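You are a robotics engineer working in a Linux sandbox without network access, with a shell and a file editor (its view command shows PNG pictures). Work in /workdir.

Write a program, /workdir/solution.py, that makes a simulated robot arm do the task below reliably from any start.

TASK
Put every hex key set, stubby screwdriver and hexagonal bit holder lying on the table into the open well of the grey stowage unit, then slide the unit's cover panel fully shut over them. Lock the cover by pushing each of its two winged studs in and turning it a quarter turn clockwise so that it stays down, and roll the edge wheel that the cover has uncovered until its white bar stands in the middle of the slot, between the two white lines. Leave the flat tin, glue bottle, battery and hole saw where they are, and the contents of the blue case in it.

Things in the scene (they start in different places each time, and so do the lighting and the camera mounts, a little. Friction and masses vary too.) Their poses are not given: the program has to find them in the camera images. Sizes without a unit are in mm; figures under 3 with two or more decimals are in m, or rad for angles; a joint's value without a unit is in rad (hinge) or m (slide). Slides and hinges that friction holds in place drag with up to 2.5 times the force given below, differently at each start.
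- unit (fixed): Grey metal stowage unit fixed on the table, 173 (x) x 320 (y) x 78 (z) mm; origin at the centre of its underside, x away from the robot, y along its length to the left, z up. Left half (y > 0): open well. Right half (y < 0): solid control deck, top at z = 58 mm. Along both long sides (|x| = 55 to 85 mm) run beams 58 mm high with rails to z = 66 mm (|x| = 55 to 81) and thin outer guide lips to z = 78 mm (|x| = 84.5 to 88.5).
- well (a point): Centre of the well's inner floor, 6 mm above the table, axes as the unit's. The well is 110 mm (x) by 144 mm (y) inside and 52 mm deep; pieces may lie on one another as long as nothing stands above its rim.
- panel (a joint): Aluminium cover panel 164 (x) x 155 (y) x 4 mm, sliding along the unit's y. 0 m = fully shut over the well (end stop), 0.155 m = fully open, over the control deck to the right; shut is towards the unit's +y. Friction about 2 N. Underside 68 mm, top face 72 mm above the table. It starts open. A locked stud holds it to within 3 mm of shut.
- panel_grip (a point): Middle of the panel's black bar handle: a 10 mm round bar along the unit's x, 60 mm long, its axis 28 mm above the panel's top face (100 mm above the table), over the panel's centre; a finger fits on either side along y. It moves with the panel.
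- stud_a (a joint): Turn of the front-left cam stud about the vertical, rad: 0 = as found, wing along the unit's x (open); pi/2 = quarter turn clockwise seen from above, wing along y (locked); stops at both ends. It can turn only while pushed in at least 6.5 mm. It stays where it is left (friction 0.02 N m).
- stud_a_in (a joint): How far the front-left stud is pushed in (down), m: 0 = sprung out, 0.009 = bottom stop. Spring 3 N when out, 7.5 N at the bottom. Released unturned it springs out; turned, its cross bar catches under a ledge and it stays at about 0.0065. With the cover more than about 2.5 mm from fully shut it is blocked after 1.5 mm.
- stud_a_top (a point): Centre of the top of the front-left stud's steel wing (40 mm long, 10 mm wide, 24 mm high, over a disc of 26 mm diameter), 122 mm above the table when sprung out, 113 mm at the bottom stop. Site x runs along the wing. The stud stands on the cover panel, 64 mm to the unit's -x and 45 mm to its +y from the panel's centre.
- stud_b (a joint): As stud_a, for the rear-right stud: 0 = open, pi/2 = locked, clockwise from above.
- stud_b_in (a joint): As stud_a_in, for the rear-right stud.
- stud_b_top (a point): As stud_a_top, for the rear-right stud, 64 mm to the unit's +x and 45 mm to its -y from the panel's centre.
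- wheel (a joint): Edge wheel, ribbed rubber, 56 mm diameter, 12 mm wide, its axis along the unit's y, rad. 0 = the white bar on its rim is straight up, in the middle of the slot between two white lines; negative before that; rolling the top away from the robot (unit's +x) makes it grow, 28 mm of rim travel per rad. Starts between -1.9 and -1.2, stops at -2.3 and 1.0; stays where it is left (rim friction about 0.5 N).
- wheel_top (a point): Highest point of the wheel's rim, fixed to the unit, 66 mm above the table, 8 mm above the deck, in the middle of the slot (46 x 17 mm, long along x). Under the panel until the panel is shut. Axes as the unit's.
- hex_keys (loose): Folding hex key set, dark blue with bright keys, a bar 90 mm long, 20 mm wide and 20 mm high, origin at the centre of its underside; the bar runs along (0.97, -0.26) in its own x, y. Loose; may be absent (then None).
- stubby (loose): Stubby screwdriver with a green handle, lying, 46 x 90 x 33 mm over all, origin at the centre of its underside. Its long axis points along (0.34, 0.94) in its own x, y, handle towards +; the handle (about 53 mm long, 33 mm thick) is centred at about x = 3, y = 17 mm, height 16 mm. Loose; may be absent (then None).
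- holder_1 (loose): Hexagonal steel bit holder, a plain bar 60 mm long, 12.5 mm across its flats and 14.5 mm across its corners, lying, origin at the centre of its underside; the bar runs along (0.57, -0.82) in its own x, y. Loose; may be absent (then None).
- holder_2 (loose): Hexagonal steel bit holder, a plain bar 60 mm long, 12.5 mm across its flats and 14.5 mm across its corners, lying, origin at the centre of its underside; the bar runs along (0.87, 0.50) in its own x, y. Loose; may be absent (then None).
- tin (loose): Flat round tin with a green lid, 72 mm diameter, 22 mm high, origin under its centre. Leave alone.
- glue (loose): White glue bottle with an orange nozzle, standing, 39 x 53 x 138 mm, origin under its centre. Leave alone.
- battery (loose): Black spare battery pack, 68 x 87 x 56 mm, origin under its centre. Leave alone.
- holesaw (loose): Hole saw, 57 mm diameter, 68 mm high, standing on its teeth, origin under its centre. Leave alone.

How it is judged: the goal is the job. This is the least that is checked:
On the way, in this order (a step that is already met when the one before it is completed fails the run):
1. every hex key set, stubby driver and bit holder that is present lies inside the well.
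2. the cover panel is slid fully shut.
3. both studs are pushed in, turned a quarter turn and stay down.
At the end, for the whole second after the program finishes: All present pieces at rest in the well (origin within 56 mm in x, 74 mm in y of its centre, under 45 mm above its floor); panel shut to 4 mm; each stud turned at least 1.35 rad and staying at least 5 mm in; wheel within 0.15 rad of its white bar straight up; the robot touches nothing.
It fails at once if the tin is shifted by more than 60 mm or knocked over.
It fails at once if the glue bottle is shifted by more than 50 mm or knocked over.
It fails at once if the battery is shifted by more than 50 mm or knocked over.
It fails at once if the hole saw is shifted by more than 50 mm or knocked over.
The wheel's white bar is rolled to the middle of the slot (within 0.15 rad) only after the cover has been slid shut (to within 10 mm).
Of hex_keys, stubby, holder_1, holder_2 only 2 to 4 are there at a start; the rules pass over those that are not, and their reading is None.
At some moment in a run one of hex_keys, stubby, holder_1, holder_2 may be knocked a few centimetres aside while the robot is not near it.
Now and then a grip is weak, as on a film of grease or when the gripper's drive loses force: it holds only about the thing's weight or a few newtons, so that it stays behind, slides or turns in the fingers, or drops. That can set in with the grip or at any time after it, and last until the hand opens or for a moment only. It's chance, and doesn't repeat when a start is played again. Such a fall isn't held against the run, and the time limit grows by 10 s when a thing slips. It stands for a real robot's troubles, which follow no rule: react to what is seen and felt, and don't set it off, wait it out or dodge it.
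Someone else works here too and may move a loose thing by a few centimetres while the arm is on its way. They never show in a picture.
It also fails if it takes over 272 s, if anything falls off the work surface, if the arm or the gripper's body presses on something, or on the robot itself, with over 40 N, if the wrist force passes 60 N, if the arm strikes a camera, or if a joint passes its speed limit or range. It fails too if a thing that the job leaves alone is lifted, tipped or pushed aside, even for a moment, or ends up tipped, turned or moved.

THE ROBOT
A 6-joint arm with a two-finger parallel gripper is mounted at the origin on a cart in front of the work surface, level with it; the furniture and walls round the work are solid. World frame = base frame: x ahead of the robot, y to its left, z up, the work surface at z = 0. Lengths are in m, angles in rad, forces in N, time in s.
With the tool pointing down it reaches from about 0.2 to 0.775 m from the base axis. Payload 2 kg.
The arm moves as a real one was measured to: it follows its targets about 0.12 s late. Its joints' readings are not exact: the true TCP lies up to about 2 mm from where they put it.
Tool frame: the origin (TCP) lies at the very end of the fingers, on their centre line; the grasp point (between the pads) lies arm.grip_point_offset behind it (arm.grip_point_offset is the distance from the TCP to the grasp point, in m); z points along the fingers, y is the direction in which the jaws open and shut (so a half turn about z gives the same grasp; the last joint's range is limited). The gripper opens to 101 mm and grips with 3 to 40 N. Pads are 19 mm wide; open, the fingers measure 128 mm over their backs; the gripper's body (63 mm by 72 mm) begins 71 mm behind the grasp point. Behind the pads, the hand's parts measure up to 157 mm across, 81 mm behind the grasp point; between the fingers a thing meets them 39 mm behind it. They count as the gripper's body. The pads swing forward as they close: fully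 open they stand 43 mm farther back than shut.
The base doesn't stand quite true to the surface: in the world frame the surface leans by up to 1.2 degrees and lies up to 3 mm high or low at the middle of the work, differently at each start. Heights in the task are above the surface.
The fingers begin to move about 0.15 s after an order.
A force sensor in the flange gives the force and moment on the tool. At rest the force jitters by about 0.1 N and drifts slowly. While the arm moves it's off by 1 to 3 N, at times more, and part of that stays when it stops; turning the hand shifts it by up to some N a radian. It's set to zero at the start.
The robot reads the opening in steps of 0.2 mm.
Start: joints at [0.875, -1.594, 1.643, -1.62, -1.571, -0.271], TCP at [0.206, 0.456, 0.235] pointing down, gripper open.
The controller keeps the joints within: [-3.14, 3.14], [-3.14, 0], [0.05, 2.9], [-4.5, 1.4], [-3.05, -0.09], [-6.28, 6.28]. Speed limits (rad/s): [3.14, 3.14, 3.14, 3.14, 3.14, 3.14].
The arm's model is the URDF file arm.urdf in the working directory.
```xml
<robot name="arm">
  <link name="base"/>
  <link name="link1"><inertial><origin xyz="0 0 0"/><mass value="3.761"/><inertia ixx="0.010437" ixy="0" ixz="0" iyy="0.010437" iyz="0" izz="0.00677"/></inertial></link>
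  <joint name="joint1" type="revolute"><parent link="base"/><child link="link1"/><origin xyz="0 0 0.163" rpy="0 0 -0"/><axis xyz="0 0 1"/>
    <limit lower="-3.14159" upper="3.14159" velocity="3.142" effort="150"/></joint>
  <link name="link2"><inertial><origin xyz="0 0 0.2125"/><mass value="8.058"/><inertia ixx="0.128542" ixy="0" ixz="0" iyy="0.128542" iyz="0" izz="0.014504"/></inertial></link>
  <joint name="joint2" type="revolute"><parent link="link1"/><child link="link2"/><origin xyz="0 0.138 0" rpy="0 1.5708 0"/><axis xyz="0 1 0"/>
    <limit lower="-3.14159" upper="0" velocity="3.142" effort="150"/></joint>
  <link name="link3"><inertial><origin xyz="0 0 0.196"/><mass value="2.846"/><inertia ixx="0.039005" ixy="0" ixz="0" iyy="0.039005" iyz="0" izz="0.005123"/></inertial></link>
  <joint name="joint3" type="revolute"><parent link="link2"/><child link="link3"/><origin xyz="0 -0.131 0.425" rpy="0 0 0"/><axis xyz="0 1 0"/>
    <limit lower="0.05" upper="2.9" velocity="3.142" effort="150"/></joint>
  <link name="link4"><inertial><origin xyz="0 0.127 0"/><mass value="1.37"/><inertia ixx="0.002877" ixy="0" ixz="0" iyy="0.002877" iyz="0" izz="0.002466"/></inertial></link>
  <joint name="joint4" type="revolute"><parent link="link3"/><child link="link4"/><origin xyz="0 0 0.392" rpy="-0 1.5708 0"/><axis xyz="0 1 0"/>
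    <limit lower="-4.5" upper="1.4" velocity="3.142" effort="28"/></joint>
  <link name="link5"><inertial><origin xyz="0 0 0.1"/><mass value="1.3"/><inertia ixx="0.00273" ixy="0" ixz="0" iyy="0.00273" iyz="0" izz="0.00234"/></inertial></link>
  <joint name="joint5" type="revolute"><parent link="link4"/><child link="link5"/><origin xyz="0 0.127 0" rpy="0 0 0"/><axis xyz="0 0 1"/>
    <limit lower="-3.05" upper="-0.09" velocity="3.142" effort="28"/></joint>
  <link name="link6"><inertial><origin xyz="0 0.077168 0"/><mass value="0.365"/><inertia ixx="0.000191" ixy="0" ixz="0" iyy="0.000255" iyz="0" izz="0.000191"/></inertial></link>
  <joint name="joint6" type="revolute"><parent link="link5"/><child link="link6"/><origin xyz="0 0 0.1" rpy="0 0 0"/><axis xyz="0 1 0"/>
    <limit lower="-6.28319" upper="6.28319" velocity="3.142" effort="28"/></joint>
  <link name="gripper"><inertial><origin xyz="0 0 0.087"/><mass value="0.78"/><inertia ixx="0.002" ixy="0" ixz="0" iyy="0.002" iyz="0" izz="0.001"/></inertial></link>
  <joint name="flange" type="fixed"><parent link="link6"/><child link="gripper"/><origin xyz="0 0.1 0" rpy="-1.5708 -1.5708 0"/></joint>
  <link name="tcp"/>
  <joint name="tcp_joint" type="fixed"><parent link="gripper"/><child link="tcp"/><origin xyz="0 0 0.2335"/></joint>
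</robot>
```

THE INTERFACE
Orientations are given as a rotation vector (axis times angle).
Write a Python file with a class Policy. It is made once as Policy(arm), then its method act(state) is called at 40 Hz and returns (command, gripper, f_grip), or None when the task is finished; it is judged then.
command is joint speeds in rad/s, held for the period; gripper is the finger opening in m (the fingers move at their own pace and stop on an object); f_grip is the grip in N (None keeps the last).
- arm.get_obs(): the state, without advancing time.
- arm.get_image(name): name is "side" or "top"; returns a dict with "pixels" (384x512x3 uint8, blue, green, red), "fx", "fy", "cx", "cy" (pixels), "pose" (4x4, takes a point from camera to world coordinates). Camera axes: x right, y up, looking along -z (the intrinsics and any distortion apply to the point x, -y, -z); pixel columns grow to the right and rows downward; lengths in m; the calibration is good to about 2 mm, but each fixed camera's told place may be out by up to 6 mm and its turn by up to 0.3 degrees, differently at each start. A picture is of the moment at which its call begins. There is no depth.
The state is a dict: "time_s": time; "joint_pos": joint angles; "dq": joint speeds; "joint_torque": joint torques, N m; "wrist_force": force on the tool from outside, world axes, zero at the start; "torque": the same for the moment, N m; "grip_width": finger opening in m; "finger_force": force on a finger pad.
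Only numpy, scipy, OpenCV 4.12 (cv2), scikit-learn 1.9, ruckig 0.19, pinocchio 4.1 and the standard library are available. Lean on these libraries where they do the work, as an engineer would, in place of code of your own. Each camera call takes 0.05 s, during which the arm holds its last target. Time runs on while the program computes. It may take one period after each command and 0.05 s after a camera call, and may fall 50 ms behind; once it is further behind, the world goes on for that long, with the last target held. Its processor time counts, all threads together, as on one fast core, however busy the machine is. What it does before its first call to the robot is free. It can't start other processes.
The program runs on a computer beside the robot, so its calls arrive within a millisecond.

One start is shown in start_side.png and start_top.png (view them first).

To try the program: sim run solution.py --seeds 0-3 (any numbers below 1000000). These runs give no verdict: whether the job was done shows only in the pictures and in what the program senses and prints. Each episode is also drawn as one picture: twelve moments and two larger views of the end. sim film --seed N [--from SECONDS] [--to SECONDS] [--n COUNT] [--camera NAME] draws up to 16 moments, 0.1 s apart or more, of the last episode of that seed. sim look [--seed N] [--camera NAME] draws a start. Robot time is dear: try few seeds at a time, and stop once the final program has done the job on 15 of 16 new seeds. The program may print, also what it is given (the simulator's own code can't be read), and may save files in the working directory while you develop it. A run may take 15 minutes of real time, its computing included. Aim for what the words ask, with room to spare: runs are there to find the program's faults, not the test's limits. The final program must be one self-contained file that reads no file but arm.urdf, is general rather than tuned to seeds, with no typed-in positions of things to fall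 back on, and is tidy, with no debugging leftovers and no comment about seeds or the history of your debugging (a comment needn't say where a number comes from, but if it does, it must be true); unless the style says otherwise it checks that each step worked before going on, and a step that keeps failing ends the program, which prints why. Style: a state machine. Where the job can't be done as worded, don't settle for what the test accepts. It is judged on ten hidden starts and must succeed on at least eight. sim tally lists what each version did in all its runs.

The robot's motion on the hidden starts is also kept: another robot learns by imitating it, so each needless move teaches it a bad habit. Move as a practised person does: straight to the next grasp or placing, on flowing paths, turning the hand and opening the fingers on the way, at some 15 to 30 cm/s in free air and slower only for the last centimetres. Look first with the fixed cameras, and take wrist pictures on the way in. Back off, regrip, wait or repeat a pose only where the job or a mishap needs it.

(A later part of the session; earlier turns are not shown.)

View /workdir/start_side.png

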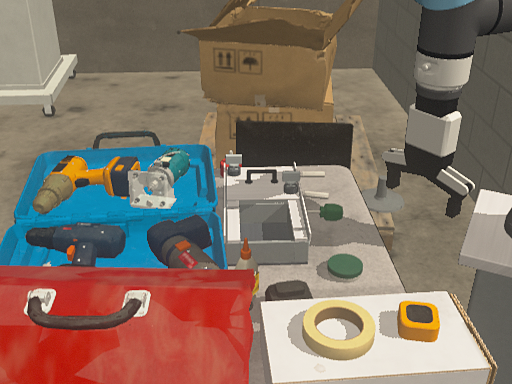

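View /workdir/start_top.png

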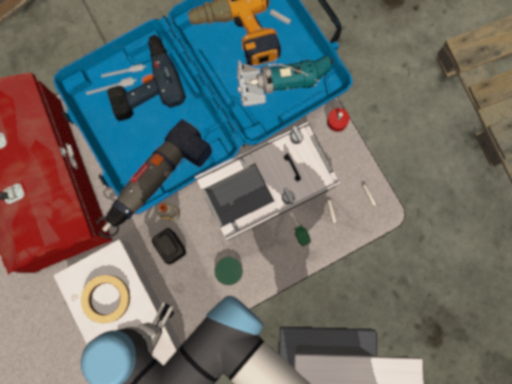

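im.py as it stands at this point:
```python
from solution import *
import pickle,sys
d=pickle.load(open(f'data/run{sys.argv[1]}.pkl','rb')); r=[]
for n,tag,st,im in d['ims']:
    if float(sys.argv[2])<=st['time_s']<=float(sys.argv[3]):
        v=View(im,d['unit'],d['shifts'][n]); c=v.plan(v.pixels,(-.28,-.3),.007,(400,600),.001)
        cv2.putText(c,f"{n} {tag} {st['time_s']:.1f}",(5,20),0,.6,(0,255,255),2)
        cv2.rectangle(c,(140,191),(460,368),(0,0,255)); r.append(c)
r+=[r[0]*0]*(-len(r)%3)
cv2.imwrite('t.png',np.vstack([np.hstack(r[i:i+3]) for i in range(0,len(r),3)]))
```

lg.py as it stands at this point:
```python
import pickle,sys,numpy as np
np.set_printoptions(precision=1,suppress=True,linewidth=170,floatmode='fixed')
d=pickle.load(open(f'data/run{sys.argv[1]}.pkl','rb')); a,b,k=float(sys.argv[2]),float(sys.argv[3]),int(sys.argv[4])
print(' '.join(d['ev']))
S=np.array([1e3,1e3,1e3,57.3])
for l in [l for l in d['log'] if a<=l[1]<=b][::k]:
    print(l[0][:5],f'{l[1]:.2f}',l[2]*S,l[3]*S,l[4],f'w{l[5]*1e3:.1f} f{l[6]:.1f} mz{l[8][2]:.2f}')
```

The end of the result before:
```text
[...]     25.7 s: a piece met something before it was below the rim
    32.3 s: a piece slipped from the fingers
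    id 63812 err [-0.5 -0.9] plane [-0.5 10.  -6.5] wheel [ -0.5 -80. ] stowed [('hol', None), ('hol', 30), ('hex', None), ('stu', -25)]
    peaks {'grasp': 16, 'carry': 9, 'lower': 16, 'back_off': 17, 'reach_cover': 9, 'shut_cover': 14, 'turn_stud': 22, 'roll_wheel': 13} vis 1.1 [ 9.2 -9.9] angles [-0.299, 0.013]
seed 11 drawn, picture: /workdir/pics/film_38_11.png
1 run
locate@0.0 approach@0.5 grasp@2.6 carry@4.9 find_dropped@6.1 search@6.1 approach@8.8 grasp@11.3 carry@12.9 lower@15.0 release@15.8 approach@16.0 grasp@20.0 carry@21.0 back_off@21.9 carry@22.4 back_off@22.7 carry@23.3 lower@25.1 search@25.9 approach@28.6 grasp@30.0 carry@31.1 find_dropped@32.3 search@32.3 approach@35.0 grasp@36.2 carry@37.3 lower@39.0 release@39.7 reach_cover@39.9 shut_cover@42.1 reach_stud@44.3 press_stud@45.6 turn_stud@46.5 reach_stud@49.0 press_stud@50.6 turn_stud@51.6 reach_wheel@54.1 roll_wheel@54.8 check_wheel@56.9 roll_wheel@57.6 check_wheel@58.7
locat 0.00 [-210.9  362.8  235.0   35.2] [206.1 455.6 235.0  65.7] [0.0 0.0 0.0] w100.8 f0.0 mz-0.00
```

```bash
cd /workdir; python3 im.py 11 8 45; python3 lg.py 11 18.5 26 8
```

View /workdir/t.png

```text
locate@0.0 approach@0.5 grasp@2.6 carry@4.9 find_dropped@6.1 search@6.1 approach@8.8 grasp@11.3 carry@12.9 lower@15.0 release@15.8 approach@16.0 grasp@20.0 carry@21.0 back_off@21.9 carry@22.4 back_off@22.7 carry@23.3 lower@25.1 search@25.9 approach@28.6 grasp@30.0 carry@31.1 find_dropped@32.3 search@32.3 approach@35.0 grasp@36.2 carry@37.3 lower@39.0 release@39.7 reach_cover@39.9 shut_cover@42.1 reach_stud@44.3 press_stud@45.6 turn_stud@46.5 reach_stud@49.0 press_stud@50.6 turn_stud@51.6 reach_wheel@54.1 roll_wheel@54.8 check_wheel@56.9 roll_wheel@57.6 check_wheel@58.7
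appro 18.51 [-140.3 -262.6  130.3   88.4] [-136.4 -252.7  140.4   85.9] [-0.8 -0.3 -0.1] w50.0 f0.0 mz-0.02
appro 18.71 [-140.5 -263.0   93.6   88.5] [-140.1 -262.9  118.6   88.3] [ 0.7 -0.1 -0.2] w50.0 f0.0 mz-0.02
appro 18.96 [-140.5 -263.0   60.8   88.5] [-140.6 -262.9   76.4   88.5] [0.1 0.8 0.8] w50.0 f0.0 mz-0.02
appro 19.16 [-140.9 -261.2   55.0   83.9] [-140.7 -262.6   57.5   87.8] [ 0.6  0.9 -0.1] w50.0 f0.0 mz-0.01
appro 19.36 [-142.5 -254.9   55.0   67.5] [-141.5 -259.3   55.0   78.8] [-0.2 -0.6 -0.4] w50.0 f0.0 mz-0.01
appro 19.56 [-144.4 -247.5   55.0   48.4] [-143.2 -252.4   55.0   61.1] [-0.5 -0.5  0.1] w50.0 f0.0 mz-0.01
appro 19.76 [-146.3 -240.1   55.0   29.4] [-145.0 -245.0   55.0   42.1] [ 1.0 -0.9 -1.0] w50.0 f0.0 mz-0.00
appro 19.96 [-147.7 -234.7   55.0   15.5] [-146.8 -238.0   55.0   24.0] [-1.1 -0.0 -0.6] w50.0 f0.0 mz-0.00
grasp 20.16 [-147.9 -233.8   46.8   13.1] [-147.7 -234.3   54.2   14.4] [ 0.7 -0.3  0.0] w50.0 f0.0 mz0.01
grasp 20.36 [-147.9 -233.8   18.9   13.1] [-147.7 -234.0   37.6   13.2] [-0.0 -0.2  1.4] w50.0 f0.0 mz0.02
grasp 20.56 [-147.9 -233.8    4.5   13.1] [-148.0 -233.7   11.9   13.1] [-0.1  0.5 -0.9] w50.0 f0.0 mz0.01
grasp 20.76 [-147.9 -233.8    4.4   13.1] [-148.0 -233.7    4.6   13.1] [0.3 0.3 0.0] w45.0 f0.0 mz0.01
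grasp 20.96 [-147.9 -233.8    4.4   13.1] [-147.7 -234.0    4.6   13.1] [-0.2  0.9  3.8] w22.8 f9.2 mz0.01
carry 21.16 [-147.9 -233.8   10.4   13.1] [-147.9 -233.8    4.9   13.1] [ 0.2 -0.2 -0.6] w22.8 f8.7 mz0.01
carry 21.36 [-147.9 -233.3   39.5   13.1] [-148.1 -233.6   19.4   13.1] [-0.5 -0.2 -1.8] w20.6 f10.7 mz0.01
carry 21.56 [-147.9 -213.9   54.8   12.3] [-147.8 -229.5   46.8   12.9] [-0.2 -1.2  0.1] w20.6 f10.7 mz0.01
carry 21.76 [-147.9 -167.4   54.9   10.5] [-147.8 -198.9   54.6   11.7] [-0.6 -0.6 -0.5] w20.6 f10.7 mz0.01
back_ 21.96 [-147.9 -170.2   56.1   10.5] [-148.0 -161.1   55.6   10.1] [ 0.3 -9.3 -1.4] w25.6 f21.9 mz-0.75
back_ 22.16 [-147.9 -170.2   72.4   10.5] [-148.1 -169.7   60.6   10.4] [-0.4 -0.6 -1.0] w23.2 f9.0 mz-0.01
back_ 22.36 [-147.9 -170.2   84.8   10.5] [-147.9 -170.3   78.1   10.5] [-0.3  0.1 -1.2] w22.8 f9.1 mz-0.01
carry 22.56 [-147.9 -167.9   81.2   10.4] [-147.8 -170.2   84.5   10.5] [ 0.3 -0.5 -0.5] w22.6 f9.4 mz-0.03
back_ 22.76 [-147.8 -166.8   79.5   10.2] [-148.0 -163.8   75.5   10.0] [ 0.2 -9.8 -2.9] w24.0 f24.3 mz-0.84
back_ 22.96 [-147.8 -166.8   94.1   10.2] [-148.0 -166.8   82.9   10.2] [ 0.9 -1.5 -0.6] w23.8 f10.1 mz-0.14
back_ 23.16 [-147.8 -166.8  108.6   10.2] [-147.8 -166.8  100.2   10.2] [0.2 1.2 0.4] w19.6 f13.0 mz0.00
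carry 23.36 [-147.8 -165.7  106.9   10.2] [-147.8 -166.8  108.6   10.2] [0.3 0.5 0.0] w19.6 f11.3 mz0.04
carry 23.56 [-147.8 -141.9   81.7    9.2] [-147.6 -160.4  100.1    9.9] [ 0.7 -0.3 -0.1] w19.6 f11.4 mz0.00
carry 23.76 [-147.8  -94.0   56.4    7.3] [-147.5 -126.3   71.3    8.6] [0.5 0.2 2.7] w19.4 f10.7 mz-0.02
carry 23.96 [-147.8  -44.6   54.3    5.4] [-147.7  -77.6   55.4    6.7] [-0.5 -0.8  1.6] w19.4 f11.0 mz-0.02
carry 24.16 [-147.8    4.9   56.5    3.4] [-147.6  -28.2   54.4    4.7] [-0.8 -0.2  0.1] w19.4 f11.0 mz-0.02
carry 24.36 [-147.8   54.0   80.5    1.4] [-147.8   21.4   63.1    2.7] [-0.3  0.4 -2.6] w19.4 f10.8 mz0.01
carry 24.56 [-139.0   86.2   98.8    0.2] [-146.5   67.1   88.8    0.9] [-0.7  1.3  1.1] w19.4 f10.8 mz0.01
carry 24.76 [-98.9  90.0  99.3  -0.0] [-127.1   88.0   99.0    0.1] [-1.5  0.7  1.6] w19.4 f10.8 mz0.01
carry 24.96 [-49.0  90.0  99.3  -0.0] [-82.1  89.8  99.6   0.0] [-1.1 -0.2  0.4] w26.8 f0.0 mz0.02
lower 25.16 [-8.9 90.0 99.1 -0.0] [-33.6  89.9  99.4   0.0] [ 1.1 -0.4 -0.4] w19.0 f10.3 mz0.02
lower 25.36 [ 0.0 90.0 85.1  0.0] [-4.3 89.9 96.4  0.0] [-0.4  0.4  0.2] w19.0 f10.4 mz0.02
lower 25.56 [ 0.0 90.0 58.0  0.0] [-0.1 90.0 75.8  0.0] [-0.2  0.7  0.6] w19.0 f10.3 mz0.02
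lower 25.76 [ 0.0 90.0 59.2  0.0] [-1.7 90.2 53.3 -0.0] [-6.5  1.1  1.5] w18.8 f10.0 mz0.01
searc 25.96 [ 0.0 90.0 60.3  0.0] [ 0.1 90.0 59.0  0.0] [0.4 0.1 0.5] w28.0 f0.0 mz0.02
```

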